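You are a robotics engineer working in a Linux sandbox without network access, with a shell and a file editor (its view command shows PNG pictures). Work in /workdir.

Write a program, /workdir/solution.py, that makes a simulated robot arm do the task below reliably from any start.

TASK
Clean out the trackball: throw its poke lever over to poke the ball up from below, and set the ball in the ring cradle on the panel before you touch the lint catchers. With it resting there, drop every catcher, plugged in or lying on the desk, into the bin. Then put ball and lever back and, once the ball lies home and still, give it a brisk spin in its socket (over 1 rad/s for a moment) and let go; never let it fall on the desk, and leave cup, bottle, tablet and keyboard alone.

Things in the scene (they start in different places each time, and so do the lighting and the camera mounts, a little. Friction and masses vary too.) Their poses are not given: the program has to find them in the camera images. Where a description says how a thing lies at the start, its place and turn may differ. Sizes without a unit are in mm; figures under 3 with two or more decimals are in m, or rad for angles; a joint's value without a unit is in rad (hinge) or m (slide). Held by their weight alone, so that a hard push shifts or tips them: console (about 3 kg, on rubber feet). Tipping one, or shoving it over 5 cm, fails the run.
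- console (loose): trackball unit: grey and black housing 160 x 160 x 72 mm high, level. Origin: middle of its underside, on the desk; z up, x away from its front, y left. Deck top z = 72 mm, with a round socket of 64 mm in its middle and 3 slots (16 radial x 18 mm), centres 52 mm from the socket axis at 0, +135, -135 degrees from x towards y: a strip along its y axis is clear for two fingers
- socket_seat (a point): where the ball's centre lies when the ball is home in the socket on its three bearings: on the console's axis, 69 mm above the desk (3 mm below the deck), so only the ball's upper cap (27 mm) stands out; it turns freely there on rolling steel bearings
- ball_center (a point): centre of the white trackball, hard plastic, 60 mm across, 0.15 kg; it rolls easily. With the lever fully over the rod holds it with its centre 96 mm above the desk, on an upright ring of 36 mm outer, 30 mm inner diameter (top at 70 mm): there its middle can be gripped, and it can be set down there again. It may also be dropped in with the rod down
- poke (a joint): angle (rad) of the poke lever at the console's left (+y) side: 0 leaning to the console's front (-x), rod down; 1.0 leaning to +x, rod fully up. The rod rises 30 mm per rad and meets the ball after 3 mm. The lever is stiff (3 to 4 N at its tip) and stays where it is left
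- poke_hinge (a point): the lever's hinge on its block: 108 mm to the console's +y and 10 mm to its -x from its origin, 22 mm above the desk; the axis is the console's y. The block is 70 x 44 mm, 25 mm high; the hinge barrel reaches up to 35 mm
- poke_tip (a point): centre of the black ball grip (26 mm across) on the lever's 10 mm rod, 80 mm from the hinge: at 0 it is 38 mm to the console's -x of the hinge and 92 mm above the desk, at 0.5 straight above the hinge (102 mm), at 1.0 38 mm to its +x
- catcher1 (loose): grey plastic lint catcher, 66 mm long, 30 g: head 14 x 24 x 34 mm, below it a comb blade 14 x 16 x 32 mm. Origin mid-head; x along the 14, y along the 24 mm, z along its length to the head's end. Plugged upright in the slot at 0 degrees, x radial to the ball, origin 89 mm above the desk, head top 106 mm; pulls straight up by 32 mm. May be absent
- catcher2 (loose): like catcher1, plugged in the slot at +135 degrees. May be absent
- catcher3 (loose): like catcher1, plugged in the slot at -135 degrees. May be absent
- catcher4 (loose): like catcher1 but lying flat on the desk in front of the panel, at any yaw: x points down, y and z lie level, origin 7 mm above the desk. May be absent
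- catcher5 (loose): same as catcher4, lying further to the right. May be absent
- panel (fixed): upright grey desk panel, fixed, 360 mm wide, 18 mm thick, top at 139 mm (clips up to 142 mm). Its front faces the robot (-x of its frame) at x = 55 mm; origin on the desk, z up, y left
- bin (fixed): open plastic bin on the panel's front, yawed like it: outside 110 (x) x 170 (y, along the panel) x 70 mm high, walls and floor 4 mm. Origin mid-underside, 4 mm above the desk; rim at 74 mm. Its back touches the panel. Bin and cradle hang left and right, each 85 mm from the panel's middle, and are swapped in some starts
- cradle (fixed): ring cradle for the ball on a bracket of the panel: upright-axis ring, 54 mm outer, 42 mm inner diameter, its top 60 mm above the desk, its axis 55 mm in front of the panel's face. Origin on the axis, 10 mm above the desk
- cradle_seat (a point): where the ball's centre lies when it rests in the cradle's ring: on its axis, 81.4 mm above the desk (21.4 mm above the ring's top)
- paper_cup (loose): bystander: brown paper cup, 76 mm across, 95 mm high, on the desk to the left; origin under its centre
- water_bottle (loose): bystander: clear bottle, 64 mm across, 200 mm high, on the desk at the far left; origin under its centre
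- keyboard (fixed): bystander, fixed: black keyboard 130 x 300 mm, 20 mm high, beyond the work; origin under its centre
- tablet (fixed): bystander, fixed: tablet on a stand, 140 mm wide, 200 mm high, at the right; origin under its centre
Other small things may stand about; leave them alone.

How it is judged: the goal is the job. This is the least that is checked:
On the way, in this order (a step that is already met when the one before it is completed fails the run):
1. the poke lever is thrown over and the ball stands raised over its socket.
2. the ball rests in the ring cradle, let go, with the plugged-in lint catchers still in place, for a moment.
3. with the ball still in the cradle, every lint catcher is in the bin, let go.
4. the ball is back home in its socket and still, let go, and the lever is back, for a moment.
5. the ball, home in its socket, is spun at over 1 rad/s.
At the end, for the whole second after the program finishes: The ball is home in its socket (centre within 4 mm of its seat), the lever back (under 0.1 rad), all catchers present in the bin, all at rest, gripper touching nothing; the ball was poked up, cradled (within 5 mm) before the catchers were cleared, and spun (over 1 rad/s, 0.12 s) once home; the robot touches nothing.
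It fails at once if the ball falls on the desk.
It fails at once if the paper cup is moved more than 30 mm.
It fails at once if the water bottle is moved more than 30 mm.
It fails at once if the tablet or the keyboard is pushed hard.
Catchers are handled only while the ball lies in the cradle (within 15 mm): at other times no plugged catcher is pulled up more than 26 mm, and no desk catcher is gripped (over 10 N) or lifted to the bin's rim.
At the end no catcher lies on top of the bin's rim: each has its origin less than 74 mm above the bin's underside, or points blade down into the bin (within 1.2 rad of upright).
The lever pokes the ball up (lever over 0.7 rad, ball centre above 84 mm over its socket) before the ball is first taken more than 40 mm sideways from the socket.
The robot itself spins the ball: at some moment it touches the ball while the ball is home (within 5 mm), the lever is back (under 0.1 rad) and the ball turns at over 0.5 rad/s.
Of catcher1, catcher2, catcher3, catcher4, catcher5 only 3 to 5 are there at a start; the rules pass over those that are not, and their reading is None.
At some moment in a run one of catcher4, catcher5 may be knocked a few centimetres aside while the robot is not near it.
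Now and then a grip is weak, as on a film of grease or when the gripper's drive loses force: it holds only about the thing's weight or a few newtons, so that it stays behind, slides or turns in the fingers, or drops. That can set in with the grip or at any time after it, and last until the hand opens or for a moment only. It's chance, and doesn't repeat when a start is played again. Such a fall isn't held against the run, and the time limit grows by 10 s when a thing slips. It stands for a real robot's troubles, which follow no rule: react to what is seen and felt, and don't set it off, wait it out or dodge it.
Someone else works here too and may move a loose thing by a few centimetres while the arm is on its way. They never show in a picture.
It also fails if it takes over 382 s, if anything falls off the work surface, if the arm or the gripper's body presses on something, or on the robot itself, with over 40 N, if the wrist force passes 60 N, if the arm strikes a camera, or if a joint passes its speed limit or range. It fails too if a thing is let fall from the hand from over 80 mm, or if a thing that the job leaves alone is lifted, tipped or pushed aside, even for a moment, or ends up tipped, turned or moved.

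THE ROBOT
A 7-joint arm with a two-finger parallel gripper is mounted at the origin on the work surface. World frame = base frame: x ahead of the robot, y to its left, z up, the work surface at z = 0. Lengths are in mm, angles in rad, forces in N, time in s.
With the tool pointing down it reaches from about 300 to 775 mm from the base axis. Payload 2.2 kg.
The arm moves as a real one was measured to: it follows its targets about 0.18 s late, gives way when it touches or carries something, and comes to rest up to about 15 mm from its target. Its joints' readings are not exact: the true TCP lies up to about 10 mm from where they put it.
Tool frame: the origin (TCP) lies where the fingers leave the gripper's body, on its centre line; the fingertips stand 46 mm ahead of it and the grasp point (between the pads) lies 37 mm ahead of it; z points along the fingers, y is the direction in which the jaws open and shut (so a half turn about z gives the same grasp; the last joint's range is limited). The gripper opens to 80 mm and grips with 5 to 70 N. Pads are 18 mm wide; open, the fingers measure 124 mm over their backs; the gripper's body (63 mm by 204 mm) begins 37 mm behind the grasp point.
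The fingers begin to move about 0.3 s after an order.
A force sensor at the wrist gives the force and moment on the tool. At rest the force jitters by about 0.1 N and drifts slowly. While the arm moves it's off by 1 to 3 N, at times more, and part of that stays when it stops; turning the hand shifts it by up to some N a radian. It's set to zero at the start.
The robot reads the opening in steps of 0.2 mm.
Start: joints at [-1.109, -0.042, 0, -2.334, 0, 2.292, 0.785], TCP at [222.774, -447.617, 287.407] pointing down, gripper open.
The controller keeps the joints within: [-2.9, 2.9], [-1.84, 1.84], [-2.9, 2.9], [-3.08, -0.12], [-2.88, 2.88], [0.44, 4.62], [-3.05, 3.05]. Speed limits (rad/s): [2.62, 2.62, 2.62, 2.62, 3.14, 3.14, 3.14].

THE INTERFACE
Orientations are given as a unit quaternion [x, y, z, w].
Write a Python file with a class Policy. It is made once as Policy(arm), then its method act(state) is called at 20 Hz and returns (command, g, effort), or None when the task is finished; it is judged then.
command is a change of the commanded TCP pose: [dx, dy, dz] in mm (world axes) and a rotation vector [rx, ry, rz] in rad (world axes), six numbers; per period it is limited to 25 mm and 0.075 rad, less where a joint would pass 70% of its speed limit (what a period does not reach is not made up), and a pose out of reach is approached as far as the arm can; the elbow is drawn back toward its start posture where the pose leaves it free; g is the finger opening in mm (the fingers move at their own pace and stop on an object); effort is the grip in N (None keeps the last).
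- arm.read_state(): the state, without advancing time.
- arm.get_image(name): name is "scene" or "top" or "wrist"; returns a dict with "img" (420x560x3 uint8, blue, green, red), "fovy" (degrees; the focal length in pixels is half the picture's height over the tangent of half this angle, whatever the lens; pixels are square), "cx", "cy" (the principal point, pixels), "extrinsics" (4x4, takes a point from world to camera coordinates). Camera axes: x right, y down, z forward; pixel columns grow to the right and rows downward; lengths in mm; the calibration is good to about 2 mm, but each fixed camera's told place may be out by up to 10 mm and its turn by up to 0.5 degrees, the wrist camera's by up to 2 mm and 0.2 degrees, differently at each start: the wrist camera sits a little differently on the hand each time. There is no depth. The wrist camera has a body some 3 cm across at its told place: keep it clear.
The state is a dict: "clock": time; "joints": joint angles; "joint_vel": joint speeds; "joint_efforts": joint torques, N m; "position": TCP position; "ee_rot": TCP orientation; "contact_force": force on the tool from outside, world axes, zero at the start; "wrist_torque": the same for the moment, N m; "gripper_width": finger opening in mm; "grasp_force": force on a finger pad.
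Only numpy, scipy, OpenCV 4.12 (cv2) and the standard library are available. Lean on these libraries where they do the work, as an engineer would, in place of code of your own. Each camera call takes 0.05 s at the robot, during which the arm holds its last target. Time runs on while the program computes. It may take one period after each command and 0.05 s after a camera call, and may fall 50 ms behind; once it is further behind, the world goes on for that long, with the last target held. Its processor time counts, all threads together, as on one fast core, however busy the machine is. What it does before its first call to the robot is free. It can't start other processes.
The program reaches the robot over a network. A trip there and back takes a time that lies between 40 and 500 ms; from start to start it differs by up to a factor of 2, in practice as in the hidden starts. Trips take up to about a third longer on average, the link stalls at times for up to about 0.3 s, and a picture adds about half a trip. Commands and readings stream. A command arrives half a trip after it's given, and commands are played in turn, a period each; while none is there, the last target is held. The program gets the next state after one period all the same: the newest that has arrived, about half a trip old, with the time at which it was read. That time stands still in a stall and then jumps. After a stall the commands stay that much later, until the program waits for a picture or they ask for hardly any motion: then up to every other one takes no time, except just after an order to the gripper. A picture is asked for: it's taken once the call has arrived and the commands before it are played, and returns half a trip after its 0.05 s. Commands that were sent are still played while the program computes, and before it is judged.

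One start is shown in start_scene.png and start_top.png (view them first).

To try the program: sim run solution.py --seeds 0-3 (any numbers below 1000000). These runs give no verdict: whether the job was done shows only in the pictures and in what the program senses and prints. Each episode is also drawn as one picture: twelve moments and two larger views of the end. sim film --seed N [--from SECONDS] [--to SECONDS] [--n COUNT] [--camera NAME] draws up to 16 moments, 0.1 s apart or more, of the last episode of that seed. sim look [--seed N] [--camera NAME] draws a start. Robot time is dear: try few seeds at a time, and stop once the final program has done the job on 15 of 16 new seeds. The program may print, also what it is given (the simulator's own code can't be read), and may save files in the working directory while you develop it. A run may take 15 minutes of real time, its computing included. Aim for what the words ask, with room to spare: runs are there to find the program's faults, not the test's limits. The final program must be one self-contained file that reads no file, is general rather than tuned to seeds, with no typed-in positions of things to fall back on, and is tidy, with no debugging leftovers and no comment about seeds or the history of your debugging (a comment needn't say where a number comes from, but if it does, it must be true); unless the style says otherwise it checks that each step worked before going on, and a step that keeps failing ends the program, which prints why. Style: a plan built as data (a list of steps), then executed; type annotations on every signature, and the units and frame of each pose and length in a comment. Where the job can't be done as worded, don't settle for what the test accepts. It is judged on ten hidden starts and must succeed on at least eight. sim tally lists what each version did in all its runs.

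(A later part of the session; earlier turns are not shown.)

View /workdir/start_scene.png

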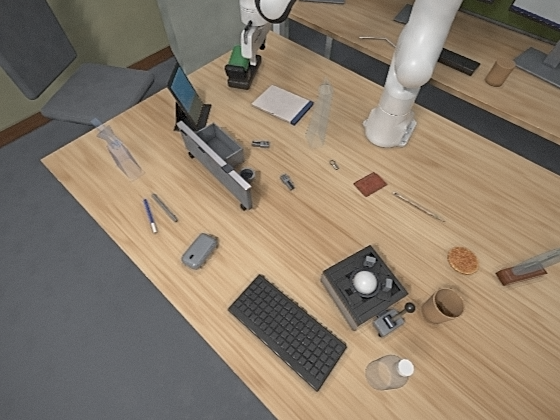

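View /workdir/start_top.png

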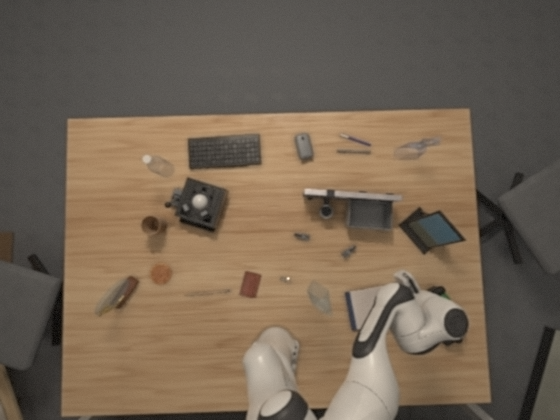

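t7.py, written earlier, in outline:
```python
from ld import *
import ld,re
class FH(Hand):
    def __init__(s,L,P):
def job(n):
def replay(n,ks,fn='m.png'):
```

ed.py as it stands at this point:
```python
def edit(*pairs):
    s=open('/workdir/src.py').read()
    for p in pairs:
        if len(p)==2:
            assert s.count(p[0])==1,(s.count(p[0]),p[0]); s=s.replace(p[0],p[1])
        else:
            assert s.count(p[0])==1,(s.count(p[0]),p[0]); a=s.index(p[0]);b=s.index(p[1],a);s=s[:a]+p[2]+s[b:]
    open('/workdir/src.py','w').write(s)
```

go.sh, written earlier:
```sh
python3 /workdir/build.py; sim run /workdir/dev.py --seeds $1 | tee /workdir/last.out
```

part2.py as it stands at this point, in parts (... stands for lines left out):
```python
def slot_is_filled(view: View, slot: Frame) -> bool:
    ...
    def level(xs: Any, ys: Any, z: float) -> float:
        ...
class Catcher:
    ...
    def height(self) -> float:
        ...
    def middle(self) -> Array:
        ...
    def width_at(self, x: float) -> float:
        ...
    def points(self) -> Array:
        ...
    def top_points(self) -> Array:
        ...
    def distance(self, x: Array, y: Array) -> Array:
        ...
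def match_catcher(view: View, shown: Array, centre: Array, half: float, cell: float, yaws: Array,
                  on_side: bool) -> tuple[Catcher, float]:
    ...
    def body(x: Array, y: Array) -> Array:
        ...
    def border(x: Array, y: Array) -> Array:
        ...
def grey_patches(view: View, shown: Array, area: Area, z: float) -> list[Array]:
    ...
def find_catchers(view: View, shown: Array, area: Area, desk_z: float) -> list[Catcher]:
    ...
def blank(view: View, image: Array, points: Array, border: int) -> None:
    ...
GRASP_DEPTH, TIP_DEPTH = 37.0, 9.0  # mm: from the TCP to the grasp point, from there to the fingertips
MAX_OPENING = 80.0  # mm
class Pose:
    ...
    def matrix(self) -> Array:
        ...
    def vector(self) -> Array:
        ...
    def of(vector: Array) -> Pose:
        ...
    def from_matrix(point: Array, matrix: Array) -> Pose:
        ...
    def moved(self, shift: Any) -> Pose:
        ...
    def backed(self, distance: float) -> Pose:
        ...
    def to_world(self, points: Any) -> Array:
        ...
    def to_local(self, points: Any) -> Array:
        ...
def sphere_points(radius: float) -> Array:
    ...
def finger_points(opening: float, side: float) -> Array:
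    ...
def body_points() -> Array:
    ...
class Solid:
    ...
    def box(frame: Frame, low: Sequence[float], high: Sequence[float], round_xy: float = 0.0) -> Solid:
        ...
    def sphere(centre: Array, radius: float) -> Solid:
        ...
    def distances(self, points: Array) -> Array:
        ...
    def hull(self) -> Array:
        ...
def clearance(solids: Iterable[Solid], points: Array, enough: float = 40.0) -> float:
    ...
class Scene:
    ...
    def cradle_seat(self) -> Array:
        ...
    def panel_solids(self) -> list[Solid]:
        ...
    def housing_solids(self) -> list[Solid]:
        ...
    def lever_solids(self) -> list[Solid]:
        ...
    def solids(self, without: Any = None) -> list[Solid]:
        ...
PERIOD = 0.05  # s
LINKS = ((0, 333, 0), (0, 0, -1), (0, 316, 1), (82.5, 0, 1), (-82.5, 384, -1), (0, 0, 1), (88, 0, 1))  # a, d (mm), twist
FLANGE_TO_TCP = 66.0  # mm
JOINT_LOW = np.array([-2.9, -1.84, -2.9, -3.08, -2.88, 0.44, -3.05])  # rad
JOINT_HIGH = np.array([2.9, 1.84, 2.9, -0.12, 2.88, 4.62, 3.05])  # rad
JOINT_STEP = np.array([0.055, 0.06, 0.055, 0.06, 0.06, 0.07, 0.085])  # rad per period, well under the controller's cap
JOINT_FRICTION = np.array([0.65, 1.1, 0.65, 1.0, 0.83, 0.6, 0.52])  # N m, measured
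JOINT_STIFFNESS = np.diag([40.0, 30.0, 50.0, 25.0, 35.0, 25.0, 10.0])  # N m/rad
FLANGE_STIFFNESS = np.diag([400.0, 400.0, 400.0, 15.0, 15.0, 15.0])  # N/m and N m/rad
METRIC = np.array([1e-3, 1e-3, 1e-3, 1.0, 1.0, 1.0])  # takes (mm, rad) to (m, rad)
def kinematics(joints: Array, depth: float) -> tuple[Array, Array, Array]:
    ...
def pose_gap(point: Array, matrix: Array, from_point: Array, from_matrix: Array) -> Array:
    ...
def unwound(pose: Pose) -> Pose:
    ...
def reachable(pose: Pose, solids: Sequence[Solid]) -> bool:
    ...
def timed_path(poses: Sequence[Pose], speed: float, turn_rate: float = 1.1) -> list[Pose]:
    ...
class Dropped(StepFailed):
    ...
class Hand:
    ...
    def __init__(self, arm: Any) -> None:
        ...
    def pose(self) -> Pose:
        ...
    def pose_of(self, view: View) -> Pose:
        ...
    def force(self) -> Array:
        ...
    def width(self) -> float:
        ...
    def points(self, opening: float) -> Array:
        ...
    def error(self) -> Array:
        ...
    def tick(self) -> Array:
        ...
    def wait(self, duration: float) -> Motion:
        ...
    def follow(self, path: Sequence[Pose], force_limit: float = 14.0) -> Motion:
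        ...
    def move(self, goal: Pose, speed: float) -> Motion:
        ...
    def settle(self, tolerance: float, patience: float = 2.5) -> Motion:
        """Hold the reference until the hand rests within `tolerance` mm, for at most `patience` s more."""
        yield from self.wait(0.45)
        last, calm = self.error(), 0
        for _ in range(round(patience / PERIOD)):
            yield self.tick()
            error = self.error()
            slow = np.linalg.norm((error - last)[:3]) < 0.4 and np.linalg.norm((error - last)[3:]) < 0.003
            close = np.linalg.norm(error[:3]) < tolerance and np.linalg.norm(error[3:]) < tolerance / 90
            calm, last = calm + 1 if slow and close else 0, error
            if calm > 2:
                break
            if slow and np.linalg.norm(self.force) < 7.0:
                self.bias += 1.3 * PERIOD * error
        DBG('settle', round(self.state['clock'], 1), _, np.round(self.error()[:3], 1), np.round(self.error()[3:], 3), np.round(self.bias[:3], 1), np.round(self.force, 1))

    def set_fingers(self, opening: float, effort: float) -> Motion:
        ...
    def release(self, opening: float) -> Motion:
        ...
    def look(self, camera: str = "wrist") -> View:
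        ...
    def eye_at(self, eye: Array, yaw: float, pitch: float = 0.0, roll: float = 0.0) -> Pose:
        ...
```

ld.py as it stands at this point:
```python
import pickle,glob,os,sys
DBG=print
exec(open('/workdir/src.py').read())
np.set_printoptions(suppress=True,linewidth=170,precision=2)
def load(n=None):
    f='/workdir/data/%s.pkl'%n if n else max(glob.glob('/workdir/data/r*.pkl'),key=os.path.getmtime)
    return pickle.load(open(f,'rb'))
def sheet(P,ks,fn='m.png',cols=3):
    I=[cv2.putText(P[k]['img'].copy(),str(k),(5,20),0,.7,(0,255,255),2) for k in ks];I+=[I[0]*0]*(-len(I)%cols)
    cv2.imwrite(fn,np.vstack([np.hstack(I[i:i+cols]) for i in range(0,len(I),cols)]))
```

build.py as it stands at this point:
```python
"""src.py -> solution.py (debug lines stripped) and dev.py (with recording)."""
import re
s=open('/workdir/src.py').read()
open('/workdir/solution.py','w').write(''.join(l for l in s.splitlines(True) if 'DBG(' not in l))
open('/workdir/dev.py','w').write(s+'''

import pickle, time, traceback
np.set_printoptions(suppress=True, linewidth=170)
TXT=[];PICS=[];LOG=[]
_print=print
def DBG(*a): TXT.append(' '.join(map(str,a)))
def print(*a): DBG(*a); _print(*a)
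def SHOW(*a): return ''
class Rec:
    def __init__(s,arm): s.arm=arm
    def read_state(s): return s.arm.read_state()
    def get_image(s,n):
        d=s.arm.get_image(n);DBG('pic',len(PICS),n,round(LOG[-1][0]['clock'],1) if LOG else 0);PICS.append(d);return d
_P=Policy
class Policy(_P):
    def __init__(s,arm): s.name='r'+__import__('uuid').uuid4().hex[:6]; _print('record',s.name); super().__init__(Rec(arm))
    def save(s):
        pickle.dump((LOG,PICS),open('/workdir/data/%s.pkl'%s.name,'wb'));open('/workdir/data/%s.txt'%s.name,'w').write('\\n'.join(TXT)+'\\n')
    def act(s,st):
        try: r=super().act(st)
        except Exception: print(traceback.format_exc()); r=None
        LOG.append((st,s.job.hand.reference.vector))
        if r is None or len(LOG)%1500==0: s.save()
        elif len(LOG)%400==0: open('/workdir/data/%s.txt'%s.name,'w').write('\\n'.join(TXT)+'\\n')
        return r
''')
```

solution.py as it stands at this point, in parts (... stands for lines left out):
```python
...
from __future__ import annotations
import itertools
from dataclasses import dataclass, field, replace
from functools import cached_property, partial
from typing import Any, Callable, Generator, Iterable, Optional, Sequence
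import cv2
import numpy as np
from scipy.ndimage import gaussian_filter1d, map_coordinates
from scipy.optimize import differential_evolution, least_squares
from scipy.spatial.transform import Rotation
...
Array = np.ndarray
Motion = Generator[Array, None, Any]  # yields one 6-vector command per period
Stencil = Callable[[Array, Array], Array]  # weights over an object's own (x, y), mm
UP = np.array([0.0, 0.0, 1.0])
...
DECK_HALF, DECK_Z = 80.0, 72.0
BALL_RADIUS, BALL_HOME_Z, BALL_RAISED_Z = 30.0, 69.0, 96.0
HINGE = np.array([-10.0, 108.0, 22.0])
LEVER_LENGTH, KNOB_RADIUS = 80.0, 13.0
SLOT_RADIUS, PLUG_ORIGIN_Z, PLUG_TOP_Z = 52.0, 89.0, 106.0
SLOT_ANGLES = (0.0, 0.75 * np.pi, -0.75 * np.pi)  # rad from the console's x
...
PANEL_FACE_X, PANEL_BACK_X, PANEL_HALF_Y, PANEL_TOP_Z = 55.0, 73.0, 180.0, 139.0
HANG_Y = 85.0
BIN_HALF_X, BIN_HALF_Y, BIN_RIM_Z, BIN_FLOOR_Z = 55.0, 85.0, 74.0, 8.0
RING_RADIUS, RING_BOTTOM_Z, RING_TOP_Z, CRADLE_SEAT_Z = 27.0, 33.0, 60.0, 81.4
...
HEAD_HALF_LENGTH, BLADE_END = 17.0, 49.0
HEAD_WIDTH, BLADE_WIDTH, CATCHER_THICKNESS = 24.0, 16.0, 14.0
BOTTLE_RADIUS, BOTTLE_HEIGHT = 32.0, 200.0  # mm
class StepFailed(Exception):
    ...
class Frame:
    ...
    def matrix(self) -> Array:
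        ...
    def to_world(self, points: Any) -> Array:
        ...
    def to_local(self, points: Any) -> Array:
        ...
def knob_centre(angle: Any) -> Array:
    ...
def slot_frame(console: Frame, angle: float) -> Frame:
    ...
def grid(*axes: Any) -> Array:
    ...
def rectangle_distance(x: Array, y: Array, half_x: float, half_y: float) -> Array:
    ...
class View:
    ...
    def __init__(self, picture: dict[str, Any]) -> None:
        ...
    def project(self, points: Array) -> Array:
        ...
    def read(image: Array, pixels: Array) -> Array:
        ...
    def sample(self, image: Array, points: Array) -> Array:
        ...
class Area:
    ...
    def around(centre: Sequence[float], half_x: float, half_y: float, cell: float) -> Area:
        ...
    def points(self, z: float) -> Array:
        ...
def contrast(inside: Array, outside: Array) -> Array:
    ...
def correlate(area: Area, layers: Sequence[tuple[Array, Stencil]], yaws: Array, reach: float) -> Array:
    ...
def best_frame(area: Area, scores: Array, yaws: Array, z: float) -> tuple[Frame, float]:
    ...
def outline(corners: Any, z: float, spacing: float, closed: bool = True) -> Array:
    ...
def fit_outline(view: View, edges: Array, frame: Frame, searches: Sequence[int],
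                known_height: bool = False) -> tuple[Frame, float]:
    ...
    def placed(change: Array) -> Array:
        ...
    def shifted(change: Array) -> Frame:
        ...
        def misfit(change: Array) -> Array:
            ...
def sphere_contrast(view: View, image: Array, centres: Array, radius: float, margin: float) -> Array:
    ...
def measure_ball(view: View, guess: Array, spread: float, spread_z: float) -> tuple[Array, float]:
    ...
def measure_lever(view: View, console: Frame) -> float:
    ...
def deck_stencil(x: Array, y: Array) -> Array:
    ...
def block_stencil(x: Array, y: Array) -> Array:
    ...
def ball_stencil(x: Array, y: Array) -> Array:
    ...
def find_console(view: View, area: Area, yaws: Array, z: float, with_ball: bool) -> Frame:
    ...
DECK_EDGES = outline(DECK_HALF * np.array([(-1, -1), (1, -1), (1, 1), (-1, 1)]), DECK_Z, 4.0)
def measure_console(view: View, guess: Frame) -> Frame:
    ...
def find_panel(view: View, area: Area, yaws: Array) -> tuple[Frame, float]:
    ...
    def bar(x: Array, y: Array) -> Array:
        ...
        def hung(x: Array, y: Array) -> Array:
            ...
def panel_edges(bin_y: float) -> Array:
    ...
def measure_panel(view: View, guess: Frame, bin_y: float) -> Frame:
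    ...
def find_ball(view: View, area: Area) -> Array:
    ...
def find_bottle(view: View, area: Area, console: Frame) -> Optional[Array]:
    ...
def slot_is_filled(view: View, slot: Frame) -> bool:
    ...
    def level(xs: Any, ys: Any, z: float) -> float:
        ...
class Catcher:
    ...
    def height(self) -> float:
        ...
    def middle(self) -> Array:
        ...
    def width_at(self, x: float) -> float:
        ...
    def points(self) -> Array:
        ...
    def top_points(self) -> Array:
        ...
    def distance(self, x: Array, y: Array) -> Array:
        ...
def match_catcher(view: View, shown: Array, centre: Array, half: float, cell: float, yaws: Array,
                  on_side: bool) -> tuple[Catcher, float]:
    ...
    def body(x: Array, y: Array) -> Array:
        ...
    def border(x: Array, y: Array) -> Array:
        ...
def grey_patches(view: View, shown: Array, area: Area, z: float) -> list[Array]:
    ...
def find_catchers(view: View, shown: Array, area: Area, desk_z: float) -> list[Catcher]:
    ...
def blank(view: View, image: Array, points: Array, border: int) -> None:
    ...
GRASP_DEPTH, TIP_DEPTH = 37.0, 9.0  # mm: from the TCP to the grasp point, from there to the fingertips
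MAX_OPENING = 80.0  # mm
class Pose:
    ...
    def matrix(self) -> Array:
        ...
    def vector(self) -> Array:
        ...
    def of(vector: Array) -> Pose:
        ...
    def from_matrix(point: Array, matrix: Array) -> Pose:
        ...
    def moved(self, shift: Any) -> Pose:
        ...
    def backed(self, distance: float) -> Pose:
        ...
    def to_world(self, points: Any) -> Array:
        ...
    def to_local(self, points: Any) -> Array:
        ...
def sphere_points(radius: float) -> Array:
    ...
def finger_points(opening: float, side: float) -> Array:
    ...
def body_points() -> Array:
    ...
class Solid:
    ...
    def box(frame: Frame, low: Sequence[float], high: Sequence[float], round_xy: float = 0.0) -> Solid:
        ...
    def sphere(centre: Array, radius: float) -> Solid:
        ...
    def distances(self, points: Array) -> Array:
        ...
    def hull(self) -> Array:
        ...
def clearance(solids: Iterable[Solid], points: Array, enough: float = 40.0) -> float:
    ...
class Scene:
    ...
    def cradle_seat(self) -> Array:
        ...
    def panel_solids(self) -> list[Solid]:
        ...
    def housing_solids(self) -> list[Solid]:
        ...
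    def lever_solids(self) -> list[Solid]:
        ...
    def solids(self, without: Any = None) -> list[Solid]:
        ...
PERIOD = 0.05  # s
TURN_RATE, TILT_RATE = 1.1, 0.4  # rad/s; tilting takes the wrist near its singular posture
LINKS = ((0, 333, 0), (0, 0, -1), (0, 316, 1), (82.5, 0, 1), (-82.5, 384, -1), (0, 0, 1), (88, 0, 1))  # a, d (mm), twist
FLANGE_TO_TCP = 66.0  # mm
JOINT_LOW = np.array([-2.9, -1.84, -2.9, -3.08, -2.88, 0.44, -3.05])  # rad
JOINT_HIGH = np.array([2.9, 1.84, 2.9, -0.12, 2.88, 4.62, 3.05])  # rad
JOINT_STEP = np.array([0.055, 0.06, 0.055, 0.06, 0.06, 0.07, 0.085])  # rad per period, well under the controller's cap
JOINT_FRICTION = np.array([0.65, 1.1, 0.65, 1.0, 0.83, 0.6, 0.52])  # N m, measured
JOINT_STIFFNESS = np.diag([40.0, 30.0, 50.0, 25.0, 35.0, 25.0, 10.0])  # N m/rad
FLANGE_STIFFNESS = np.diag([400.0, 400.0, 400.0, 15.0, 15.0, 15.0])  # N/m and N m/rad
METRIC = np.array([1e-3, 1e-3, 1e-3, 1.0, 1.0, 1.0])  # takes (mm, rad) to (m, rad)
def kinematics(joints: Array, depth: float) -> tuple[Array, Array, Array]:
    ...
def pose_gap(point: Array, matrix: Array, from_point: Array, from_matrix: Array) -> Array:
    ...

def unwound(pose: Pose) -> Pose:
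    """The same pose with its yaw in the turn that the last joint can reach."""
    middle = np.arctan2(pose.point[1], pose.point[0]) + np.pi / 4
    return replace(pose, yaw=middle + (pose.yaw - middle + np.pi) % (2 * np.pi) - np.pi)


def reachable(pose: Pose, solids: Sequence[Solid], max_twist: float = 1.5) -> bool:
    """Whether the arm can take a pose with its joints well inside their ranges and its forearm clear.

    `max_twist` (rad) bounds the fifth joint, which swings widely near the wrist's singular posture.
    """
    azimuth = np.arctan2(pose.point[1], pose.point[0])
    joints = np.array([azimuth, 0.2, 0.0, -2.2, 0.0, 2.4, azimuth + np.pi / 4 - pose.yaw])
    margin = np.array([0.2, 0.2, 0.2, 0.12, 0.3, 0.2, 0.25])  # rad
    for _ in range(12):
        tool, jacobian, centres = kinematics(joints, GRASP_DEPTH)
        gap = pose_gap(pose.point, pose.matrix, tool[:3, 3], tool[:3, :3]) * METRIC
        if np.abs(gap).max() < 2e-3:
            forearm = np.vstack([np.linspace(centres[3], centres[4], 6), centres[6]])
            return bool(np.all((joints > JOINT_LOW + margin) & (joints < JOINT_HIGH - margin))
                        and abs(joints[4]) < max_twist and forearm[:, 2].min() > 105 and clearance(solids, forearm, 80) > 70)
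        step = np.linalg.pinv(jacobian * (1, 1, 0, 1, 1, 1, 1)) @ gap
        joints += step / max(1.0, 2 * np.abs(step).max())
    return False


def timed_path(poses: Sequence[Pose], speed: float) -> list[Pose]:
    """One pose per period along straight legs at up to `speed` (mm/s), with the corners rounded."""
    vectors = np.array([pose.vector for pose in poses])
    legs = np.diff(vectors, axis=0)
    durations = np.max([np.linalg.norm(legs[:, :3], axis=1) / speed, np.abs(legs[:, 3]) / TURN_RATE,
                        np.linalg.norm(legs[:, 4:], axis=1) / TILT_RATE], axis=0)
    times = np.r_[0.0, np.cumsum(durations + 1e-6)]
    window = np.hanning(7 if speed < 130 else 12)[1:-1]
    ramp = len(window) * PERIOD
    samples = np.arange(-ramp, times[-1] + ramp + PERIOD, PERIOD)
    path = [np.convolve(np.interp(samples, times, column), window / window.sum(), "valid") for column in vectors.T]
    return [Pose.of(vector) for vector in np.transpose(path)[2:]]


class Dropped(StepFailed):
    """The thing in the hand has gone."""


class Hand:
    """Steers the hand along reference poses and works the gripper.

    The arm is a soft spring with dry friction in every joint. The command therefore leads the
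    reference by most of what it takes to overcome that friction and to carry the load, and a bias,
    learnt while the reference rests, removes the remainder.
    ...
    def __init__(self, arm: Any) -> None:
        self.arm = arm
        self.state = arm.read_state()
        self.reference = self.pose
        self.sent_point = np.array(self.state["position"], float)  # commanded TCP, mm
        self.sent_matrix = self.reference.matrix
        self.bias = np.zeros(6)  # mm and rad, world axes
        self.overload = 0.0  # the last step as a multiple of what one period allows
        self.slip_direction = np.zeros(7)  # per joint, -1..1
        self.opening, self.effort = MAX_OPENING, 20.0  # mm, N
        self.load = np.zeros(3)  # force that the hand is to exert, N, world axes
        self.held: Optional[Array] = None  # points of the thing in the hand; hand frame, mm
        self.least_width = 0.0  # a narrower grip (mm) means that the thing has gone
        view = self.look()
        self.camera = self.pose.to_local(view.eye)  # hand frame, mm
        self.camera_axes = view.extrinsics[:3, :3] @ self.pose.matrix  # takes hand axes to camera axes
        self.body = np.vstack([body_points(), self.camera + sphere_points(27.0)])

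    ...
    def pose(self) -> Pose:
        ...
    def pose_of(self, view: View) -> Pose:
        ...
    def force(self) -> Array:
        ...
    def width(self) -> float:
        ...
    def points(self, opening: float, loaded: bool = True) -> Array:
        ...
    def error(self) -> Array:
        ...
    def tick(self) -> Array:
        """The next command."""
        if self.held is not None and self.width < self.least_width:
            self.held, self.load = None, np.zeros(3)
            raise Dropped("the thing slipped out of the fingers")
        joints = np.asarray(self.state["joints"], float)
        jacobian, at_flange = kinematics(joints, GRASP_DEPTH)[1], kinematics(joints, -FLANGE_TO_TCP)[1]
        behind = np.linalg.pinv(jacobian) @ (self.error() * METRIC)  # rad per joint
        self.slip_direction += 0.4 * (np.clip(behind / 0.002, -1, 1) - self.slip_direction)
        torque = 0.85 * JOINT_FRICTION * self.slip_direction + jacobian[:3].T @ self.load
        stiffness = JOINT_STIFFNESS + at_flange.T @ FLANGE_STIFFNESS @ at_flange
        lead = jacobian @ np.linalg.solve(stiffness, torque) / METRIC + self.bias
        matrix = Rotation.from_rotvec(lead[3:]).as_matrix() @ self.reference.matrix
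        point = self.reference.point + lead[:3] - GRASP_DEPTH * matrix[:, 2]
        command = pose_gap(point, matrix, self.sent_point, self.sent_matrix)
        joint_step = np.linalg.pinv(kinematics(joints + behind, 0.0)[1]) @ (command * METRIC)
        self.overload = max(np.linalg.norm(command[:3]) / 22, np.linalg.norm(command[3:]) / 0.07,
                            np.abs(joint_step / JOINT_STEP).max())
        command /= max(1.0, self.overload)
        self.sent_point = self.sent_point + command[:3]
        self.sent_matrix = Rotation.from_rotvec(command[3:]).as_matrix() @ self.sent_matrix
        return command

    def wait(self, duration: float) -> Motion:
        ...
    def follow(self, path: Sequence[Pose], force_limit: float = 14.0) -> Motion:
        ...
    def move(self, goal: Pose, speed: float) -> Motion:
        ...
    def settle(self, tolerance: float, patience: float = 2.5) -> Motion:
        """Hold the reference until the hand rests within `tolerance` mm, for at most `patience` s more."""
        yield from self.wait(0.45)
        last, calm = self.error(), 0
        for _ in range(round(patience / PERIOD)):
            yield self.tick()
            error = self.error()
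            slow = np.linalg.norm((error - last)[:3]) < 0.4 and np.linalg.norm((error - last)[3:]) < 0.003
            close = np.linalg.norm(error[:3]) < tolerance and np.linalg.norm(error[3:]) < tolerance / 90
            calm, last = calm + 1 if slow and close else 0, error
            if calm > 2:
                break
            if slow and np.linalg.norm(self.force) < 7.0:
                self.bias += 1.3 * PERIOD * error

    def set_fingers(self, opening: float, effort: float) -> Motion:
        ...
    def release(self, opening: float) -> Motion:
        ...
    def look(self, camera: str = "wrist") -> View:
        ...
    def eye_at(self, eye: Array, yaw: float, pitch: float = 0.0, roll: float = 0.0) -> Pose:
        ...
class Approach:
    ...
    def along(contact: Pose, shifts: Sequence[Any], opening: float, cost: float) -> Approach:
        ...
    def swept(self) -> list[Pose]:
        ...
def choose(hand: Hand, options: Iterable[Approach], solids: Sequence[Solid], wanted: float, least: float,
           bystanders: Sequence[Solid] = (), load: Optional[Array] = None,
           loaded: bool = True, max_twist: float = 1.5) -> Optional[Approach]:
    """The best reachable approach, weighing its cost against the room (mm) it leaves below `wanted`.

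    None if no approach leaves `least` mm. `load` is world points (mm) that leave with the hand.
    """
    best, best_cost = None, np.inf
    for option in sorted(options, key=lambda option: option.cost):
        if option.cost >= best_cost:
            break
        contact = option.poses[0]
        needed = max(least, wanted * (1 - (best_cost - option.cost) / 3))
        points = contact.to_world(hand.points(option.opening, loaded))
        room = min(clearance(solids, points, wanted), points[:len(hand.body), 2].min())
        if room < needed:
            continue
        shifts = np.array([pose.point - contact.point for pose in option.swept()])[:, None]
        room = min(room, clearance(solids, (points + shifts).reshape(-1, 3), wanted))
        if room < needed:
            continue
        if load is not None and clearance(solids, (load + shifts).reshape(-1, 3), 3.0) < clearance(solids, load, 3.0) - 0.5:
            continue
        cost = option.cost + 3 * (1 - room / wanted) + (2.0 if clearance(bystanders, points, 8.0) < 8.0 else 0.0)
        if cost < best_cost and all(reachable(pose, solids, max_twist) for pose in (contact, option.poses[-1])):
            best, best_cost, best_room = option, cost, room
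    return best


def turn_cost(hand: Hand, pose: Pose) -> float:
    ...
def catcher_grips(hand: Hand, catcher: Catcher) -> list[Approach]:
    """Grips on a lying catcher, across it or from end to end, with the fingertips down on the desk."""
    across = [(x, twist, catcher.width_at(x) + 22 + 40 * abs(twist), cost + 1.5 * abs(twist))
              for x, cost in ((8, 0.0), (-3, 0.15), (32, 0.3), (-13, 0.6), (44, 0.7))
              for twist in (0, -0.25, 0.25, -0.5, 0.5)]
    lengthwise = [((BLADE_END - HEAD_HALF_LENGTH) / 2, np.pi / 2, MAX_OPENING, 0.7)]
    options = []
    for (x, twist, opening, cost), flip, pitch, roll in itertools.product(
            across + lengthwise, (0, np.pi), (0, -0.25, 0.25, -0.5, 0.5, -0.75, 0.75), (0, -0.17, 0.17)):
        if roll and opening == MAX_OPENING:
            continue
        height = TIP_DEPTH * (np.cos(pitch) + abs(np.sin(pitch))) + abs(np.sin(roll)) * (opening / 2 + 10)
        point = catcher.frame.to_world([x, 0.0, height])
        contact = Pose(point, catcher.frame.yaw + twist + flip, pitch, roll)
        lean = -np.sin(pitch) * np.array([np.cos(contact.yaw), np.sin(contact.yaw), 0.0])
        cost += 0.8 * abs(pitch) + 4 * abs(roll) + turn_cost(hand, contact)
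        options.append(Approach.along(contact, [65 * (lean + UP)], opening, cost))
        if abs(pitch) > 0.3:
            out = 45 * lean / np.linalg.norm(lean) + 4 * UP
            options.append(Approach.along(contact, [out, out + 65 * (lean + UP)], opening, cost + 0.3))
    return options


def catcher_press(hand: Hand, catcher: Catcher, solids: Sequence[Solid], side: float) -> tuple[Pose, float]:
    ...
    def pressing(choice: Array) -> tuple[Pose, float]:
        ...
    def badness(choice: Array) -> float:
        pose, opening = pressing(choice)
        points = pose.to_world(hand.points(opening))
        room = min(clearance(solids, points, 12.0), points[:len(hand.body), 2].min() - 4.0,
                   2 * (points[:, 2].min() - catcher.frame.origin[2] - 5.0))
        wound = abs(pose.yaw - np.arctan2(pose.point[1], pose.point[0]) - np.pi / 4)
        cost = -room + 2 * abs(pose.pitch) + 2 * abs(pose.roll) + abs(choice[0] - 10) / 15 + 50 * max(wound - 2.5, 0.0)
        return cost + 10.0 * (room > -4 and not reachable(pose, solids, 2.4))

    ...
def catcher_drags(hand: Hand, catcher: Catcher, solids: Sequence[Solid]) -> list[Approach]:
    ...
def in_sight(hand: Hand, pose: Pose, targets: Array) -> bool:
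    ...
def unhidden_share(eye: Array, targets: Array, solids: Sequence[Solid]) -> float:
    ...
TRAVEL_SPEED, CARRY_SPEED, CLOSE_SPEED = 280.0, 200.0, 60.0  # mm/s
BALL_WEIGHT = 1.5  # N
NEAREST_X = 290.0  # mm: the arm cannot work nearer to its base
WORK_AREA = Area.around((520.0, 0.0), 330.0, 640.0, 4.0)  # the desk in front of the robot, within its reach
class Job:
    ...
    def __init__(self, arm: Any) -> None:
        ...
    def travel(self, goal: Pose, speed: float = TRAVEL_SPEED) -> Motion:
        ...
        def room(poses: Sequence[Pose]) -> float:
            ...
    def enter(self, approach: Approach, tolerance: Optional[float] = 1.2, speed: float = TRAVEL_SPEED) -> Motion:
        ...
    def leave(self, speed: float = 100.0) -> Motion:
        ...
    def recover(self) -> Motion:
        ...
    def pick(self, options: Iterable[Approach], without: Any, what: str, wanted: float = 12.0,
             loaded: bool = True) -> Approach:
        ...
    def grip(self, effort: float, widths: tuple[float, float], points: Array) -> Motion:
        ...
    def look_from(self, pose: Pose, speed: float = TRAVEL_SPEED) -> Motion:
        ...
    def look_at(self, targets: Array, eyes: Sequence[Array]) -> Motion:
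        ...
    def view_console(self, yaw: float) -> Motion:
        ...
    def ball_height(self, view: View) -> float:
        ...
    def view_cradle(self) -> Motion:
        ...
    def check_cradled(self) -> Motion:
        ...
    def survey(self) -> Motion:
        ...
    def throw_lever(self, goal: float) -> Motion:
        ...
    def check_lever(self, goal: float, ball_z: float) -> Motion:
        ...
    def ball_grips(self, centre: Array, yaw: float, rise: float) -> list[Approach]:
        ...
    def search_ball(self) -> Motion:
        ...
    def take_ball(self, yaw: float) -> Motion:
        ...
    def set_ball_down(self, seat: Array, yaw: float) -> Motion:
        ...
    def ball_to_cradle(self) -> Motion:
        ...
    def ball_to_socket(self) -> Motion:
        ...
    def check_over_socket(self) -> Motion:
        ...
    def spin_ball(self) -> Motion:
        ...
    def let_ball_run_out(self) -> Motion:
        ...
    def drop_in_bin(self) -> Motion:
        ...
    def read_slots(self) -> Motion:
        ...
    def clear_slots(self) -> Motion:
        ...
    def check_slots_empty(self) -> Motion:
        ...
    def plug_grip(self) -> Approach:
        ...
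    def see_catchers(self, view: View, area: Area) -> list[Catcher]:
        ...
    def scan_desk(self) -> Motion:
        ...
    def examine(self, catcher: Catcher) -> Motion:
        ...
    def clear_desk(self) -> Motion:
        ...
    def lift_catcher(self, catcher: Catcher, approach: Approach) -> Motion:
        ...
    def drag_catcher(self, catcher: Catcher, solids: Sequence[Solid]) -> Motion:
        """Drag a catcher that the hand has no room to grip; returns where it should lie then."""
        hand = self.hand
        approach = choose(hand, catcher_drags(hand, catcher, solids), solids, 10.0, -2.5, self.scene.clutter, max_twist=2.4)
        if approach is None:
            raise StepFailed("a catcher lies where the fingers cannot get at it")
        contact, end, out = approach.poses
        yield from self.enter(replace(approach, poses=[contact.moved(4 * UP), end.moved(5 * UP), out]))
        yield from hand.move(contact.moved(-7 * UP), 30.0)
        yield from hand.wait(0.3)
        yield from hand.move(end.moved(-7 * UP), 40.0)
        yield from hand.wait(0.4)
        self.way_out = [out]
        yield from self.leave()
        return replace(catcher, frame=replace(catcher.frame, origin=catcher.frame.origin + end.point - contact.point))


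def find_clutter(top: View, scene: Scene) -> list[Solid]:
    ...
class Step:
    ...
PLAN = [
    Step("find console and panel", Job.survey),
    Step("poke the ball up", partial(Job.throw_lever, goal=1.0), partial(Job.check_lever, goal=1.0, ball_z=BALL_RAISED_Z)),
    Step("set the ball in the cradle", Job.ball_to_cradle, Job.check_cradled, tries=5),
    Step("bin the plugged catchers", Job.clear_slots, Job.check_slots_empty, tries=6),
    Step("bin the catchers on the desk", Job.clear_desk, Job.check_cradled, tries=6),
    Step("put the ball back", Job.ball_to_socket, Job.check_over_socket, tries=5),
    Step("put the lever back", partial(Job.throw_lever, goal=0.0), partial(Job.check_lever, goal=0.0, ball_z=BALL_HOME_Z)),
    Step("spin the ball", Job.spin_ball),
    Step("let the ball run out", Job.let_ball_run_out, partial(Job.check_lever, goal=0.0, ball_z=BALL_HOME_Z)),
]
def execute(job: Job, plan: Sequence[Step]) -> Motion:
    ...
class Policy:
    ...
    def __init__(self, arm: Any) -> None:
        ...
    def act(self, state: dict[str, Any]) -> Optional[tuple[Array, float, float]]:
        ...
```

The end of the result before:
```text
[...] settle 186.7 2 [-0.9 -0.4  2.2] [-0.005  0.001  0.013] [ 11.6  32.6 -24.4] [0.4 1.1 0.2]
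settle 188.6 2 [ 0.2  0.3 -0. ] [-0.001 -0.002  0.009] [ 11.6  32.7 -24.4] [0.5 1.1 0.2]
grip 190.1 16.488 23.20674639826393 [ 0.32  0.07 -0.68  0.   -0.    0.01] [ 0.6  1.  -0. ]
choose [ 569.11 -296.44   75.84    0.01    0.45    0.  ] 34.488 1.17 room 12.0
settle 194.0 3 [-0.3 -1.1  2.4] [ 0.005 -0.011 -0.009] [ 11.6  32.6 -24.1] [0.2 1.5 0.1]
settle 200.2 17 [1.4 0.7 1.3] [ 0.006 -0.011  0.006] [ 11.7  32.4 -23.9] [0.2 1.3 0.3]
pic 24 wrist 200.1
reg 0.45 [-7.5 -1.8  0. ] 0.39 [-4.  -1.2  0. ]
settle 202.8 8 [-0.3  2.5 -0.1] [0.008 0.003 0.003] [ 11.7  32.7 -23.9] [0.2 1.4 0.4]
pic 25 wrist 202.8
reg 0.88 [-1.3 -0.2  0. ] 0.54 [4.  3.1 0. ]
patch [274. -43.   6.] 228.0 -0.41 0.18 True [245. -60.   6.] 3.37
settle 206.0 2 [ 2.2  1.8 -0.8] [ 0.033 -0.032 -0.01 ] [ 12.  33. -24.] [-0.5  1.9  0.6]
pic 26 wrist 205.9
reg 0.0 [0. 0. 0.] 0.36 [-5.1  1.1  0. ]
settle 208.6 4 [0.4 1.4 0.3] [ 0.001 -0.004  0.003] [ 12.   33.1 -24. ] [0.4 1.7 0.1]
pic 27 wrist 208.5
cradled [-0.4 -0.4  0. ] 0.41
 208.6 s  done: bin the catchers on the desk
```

```bash
cd /workdir; python3 -c "
from t7 import *
J,L,P,tm,T=job('rc9309b')
for s,r in L[::3]:
    if 113.4<s['clock']<118: J.hand.state=s;print(round(s['clock'],1),s['joints'],r,J.hand.pose.vector-r)
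"
```

```text
clutter [(array([ 202., -444.,   60.]), array([176.,  62.,  60.])), (array([ 174., -172.,   60.]), array([40., 34., 60.])), (array([ 434., -598.,   60.]), array([66., 53., 60.]))]
113.4 [-0.77 -0.53  0.17 -2.57  0.25  2.19  0.03] [ 354.53 -214.35  351.29    0.01    0.2     0.  ] [-0.82 -0.32  0.14  0.   -0.   -0.  ]
113.5 [-0.76 -0.53  0.17 -2.57  0.24  2.19  0.04] [ 354.58 -214.22  351.14    0.01    0.2     0.  ] [-0.81  0.06  0.53  0.   -0.   -0.  ]
114.1 [-0.72 -0.53  0.13 -2.57  0.24  2.2   0.04] [ 356.54 -208.94  345.67    0.01    0.21    0.  ] [-0.83 -3.49  7.95 -0.    0.    0.01]
114.3 [-0.71 -0.53  0.12 -2.57  0.24  2.2   0.04] [ 363.55 -190.06  326.08    0.01    0.25    0.  ] [ -7.62 -22.33  27.45   0.    -0.03   0.01]
114.5 [-0.71 -0.53  0.12 -2.58  0.24  2.21  0.05] [ 373.74 -162.61  297.6     0.01    0.3     0.  ] [-16.68 -48.89  53.26   0.    -0.09   0.01]
114.6 [-0.67 -0.53  0.12 -2.62  0.25  2.28  0.07] [ 384.22 -134.38  268.32    0.01    0.36    0.  ] [-21.08 -67.07  71.03   0.    -0.12  -0.  ]
114.7 [-0.61 -0.53  0.13 -2.69  0.29  2.39  0.09] [ 394.7  -106.15  239.04    0.01    0.41    0.  ] [-21.53 -73.07  79.77   0.    -0.13  -0.  ]
114.9 [-0.52 -0.52  0.15 -2.79  0.37  2.56  0.1 ] [405.18 -77.93 209.76   0.01   0.47   0.  ] [-22.05 -67.81  79.6    0.    -0.12  -0.  ]
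115.0 [-0.41 -0.47  0.16 -2.87  0.48  2.76  0.11] [412.17 -59.11 190.24   0.01   0.5    0.  ] [-20.6  -54.51  69.92  -0.    -0.09  -0.  ]
115.2 [-0.27 -0.4   0.14 -2.9   0.62  2.93  0.09] [415.66 -49.72 180.49   0.01   0.52   0.  ] [-15.33 -37.07  55.93  -0.02  -0.06   0.01]
115.3 [-0.03 -0.29  0.02 -2.91  0.84  3.1  -0.05] [422.29 -31.85 161.96   0.01   0.55   0.  ] [-17.01 -31.3   49.02  -0.02  -0.06   0.02]
115.5 [ 0.2  -0.22 -0.15 -2.89  1.03  3.19 -0.2 ] [425.12 -24.22 154.04   0.01   0.57   0.  ] [-21.28 -30.6   39.99  -0.01  -0.07   0.02]
115.6 [ 0.37 -0.2  -0.29 -2.86  1.15  3.22 -0.32] [429.09 -13.54 142.96   0.01   0.59   0.  ] [-23.81 -39.72  45.69  -0.01  -0.09   0.02]
115.8 [ 0.56 -0.19 -0.46 -2.81  1.38  3.25 -0.54] [430.71  -9.19 138.45   0.01   0.6    0.  ] [-25.43 -42.54  47.12  -0.02  -0.09   0.03]
115.9 [ 0.64 -0.16 -0.53 -2.74  1.72  3.25 -0.87] [430.96  -8.49 137.73   0.01   0.6    0.  ] [-26.34 -42.54  44.82  -0.02  -0.08   0.02]
116.1 [ 0.61 -0.11 -0.52 -2.66  2.04  3.24 -1.19] [430.96  -8.49 137.73   0.01   0.6    0.  ] [-26.08 -39.51  40.07  -0.02  -0.07   0.01]
116.2 [ 0.56 -0.06 -0.48 -2.62  2.2   3.2  -1.37] [430.96  -8.49 137.73   0.01   0.6    0.  ] [-19.71 -35.65  33.57  -0.01  -0.06   0.01]
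116.4 [ 0.52 -0.03 -0.44 -2.6   2.23  3.19 -1.39] [430.96  -8.49 137.73   0.01   0.6    0.  ] [-15.51 -34.71  29.15  -0.01  -0.06   0.01]
116.5 [ 0.5  -0.03 -0.42 -2.59  2.24  3.19 -1.4 ] [430.96  -8.49 137.73   0.01   0.6    0.  ] [-14.64 -33.42  27.94  -0.    -0.06   0.01]
116.7 [ 0.47 -0.03 -0.39 -2.59  2.25  3.19 -1.41] [430.96  -8.49 137.73   0.01   0.6    0.  ] [-14.19 -33.5   28.15  -0.    -0.06   0.01]
116.8 [ 0.44 -0.03 -0.37 -2.59  2.25  3.19 -1.41] [430.96  -8.49 137.73   0.01   0.6    0.  ] [-14.07 -33.59  28.25  -0.01  -0.06   0.01]
117.0 [ 0.42 -0.02 -0.35 -2.58  2.37  3.18 -1.53] [430.96  -8.49 137.73   0.01   0.6    0.  ] [-14.58 -27.57  26.12  -0.01  -0.05   0.02]
117.1 [ 0.41 -0.   -0.35 -2.56  2.5   3.17 -1.67] [430.96  -8.49 137.73   0.01   0.6    0.  ] [-13.17 -21.3   22.16  -0.01  -0.03   0.02]
117.3 [ 0.41  0.02 -0.35 -2.54  2.56  3.16 -1.73] [430.96  -8.49 137.73   0.01   0.6    0.  ] [-10.56 -18.18  18.1   -0.    -0.03   0.01]
117.5 [ 0.41  0.03 -0.35 -2.54  2.57  3.16 -1.74] [430.96  -8.49 137.73   0.01   0.6    0.  ] [ -8.89 -19.54  16.81  -0.    -0.03   0.01]
117.6 [ 0.41  0.03 -0.36 -2.54  2.57  3.16 -1.75] [430.96  -8.49 137.73   0.01   0.6    0.  ] [ -8.41 -21.49  16.93  -0.01  -0.03   0.01]
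117.8 [ 0.41  0.03 -0.36 -2.53  2.57  3.16 -1.75] [430.96  -8.49 137.73   0.01   0.6    0.  ] [ -8.29 -21.68  17.06  -0.01  -0.03   0.01]
117.9 [ 0.42  0.03 -0.37 -2.53  2.58  3.16 -1.75] [430.96  -8.49 137.73   0.01   0.6    0.  ] [ -8.26 -20.79  17.05  -0.    -0.03   0.01]
```

```bash
cd /workdir; python3 - <<'E'
from ed import edit
edit(
('''def reachable(''','''    azimuth = np.arctan2(pose''','''def reachable(pose: Pose, solids: Sequence[Solid], last_resort: bool = False) -> bool:
    """Whether the arm can take a pose with its joints well inside their ranges and its forearm clear.

    Only as a last resort may it come near the singular posture (upper arm upright, hand in line
    with the forearm), where it follows its commands poorly.
    """
'''),
('''            return bool(np.all((joints > JOINT_LOW''','''        step = np.linalg.pinv''','''            regular = abs(joints[4]) < 1.3 and np.hypot(max(np.pi - joints[5], 0), max(joints[1], 0)) > 0.3
            return bool(np.all((joints > JOINT_LOW + margin) & (joints < JOINT_HIGH - margin))
                        and (regular or last_resort and abs(joints[4]) < 2.4)
                        and forearm[:, 2].min() > 105 and clearance(solids, forearm, 80) > 70)
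'''),
("max_twist: float = 1.5) -> Optional","last_resort: bool = False) -> Optional"),
("reachable(pose, solids, max_twist)","reachable(pose, solids, last_resort)"),
("max_twist=2.4","last_resort=True"),
("reachable(pose, solids, 2.4)","reachable(pose, solids, last_resort=True)"),
('''        self.bias = np.zeros(6)  # mm and rad, world axes
''',''),
(" / METRIC + self.bias"," / METRIC"),
('''        self.sent_point = self.sent_point + command[:3]
        self.sent_matrix = Rotation.from_rotvec(command[3:]).as_matrix() @ self.sent_matrix
        return command
''','''        self.book(command)
        return command

    def book(self, change: Array) -> None:
        """Change the pose that the controller is believed to aim at; mm and rad, world axes."""
        self.sent_point = self.sent_point + change[:3]
        self.sent_matrix = Rotation.from_rotvec(change[3:]).as_matrix() @ self.sent_matrix
'''),
("                self.bias += 1.3 * PERIOD * error\n","""                at_tcp = error[:3] - GRASP_DEPTH * np.cross(error[3:], self.reference.matrix[:, 2])
                self.book(-1.3 * PERIOD * np.r_[at_tcp, error[3:]])
"""),
("np.round(self.bias[:3], 1), ",""),
('''and to carry the load, and a bias,
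    learnt while the reference rests, removes the remainder.''','''and to carry the load; what
    remains is integrated away while the reference rests.'''),
("        if roll and opening == MAX_OPENING:","        if roll and twist:"),
("(0, -0.25, 0.25, -0.5, 0.5)]\n    lengthwise","(0, -0.2, 0.2, -0.4, 0.4)]\n    lengthwise"),
)
E
cat > summ.py <<'E'
import re,sys,pickle,cv2,numpy as np
T=open('/workdir/last.out').read();ims=[]
for blk in re.split(r'(?m)^(?=seed \d+: )',T):
    m=re.search(r'record (\w+)',blk)
    if not m: continue
    print('\n'.join(l for l in blk.splitlines() if not re.search(r'done: (?!let the ball)|printed|drawn|^\d+ run',l)).replace('peaks (forces smoothed over 0.04 s; joint_speed as a share of its limit)',''))
    try: L,P=pickle.load(open('/workdir/data/%s.pkl'%m[1],'rb'))
    except Exception: continue
    t=open('/workdir/data/%s.txt'%m[1]).read();k=re.findall(r'pic (\d+) \S+ \S+\ncradled',t)
    sc=[l for l in t.splitlines() if l.startswith('slot')];print('   ',' '.join(x[5:] for x in sc))
    a=P[int(k[-1])]['img'] if k else P[0]['img']
    ims.append(cv2.putText(np.hstack([a[:330,:],P[-1]['img'][:330,60:450]]).copy(),blk[:blk.index(':')],(5,25),0,.8,(0,255,255),2))
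ims+=[ims[0]*0]*(len(ims)%2);cv2.imwrite('/workdir/m.png',np.vstack([np.hstack(ims[i:i+2]) for i in range(0,len(ims),2)]))
E
sh go.sh 6-13 >/dev/null; python3 summ.py
```

View /workdir/m.png

```text
seed 6: ran (238.27 s, 11.9 s of it while the program computed)
  : {'wrist_N': 11.72, 'joint_speed': 0.51}; upsets: ['catcher4 knocked at 21.8 s']
    record r6f44e3
     236.4 s  done: let the ball run out
    1.74 1.84 1.75 0.21 0.21 0.22
seed 7: ran (221.65 s, 3.83 s of it while the program computed)
  : {'wrist_N': 10.89, 'joint_speed': 0.41}; upsets: ['catcher4 knocked at 33.3 s']
    record rfaab38
     111.3 s  bin the catchers on the desk, try 1: the fingers closed to 66 mm with 5 N
     219.8 s  done: let the ball run out
    1.85 0.15 1.81 0.14 0.15 0.13
seed 8: ran (226.26 s, 3.23 s of it while the program computed)
  : {'wrist_N': 10.23, 'joint_speed': 0.53}; upsets: ['catcher4 was moved 16 mm at 8.1 s', 'catcher5 knocked at 17.2 s']
    record r343b33
     224.3 s  done: let the ball run out
    2.02 2.17 2.11 0.2 0.19 0.18
seed 9: ran (228.71 s, 3.69 s of it while the program computed)
  : {'wrist_N': 9.57, 'joint_speed': 0.54}; upsets: ['catcher4 was moved 22 mm at 5.3 s', 'catcher5 knocked at 43.2 s']
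    record r1dcab1
     226.8 s  done: let the ball run out
    1.87 2.01 2.02 0.41 0.39 0.36
seed 10: ran (242.48 s, 11.52 s of it while the program computed)
  : {'wrist_N': 12.84, 'joint_speed': 0.54}; upsets: ['catcher4 knocked at 17.9 s']
    record r8bbbf6
     240.7 s  done: let the ball run out
    1.62 1.82 1.72 0.21 0.21 0.23
seed 11: ran (259.95 s, 4.28 s of it while the program computed)
  : {'wrist_N': 13.97, 'joint_speed': 0.55}; upsets: ['catcher5 knocked at 25.6 s']
    record r7743e8
     122.0 s  bin the catchers on the desk, try 1: the fingers closed to 24 mm with 6 N
     165.9 s  bin the catchers on the desk, try 2: the fingers closed to 16 mm with 4 N
     258.1 s  done: let the ball run out
    1.45 1.52 1.46 0.18 0.17 0.15
seed 12: ran (254.56 s, 2.99 s of it while the program computed)
  : {'wrist_N': 9.75, 'joint_speed': 0.7}; upsets: ['catcher4 knocked at 16.7 s']
    record reae233
      64.5 s  bin the plugged catchers, try 1: the fingers closed to 24 mm with 1 N
     252.6 s  done: let the ball run out
    1.82 1.92 1.89 1.8 1.94 1.87 0.23 0.27 0.24
seed 13: ran (208.76 s, 2.1 s of it while the program computed)
  : {'wrist_N': 17.93, 'joint_speed': 0.57}; upsets: ['catcher5 was moved 32 mm at 2.1 s', 'catcher5 knocked at 60.6 s']
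    record r2eae55
      31.0 s  set the ball in the cradle, try 1: the fingers closed to 60 mm with 11 N
     116.4 s  bin the catchers on the desk, try 1: the fingers closed to 24 mm with 4 N
     207.0 s  done: let the ball run out
    0.34 2.03 1.94 0.36 0.41 0.52
```

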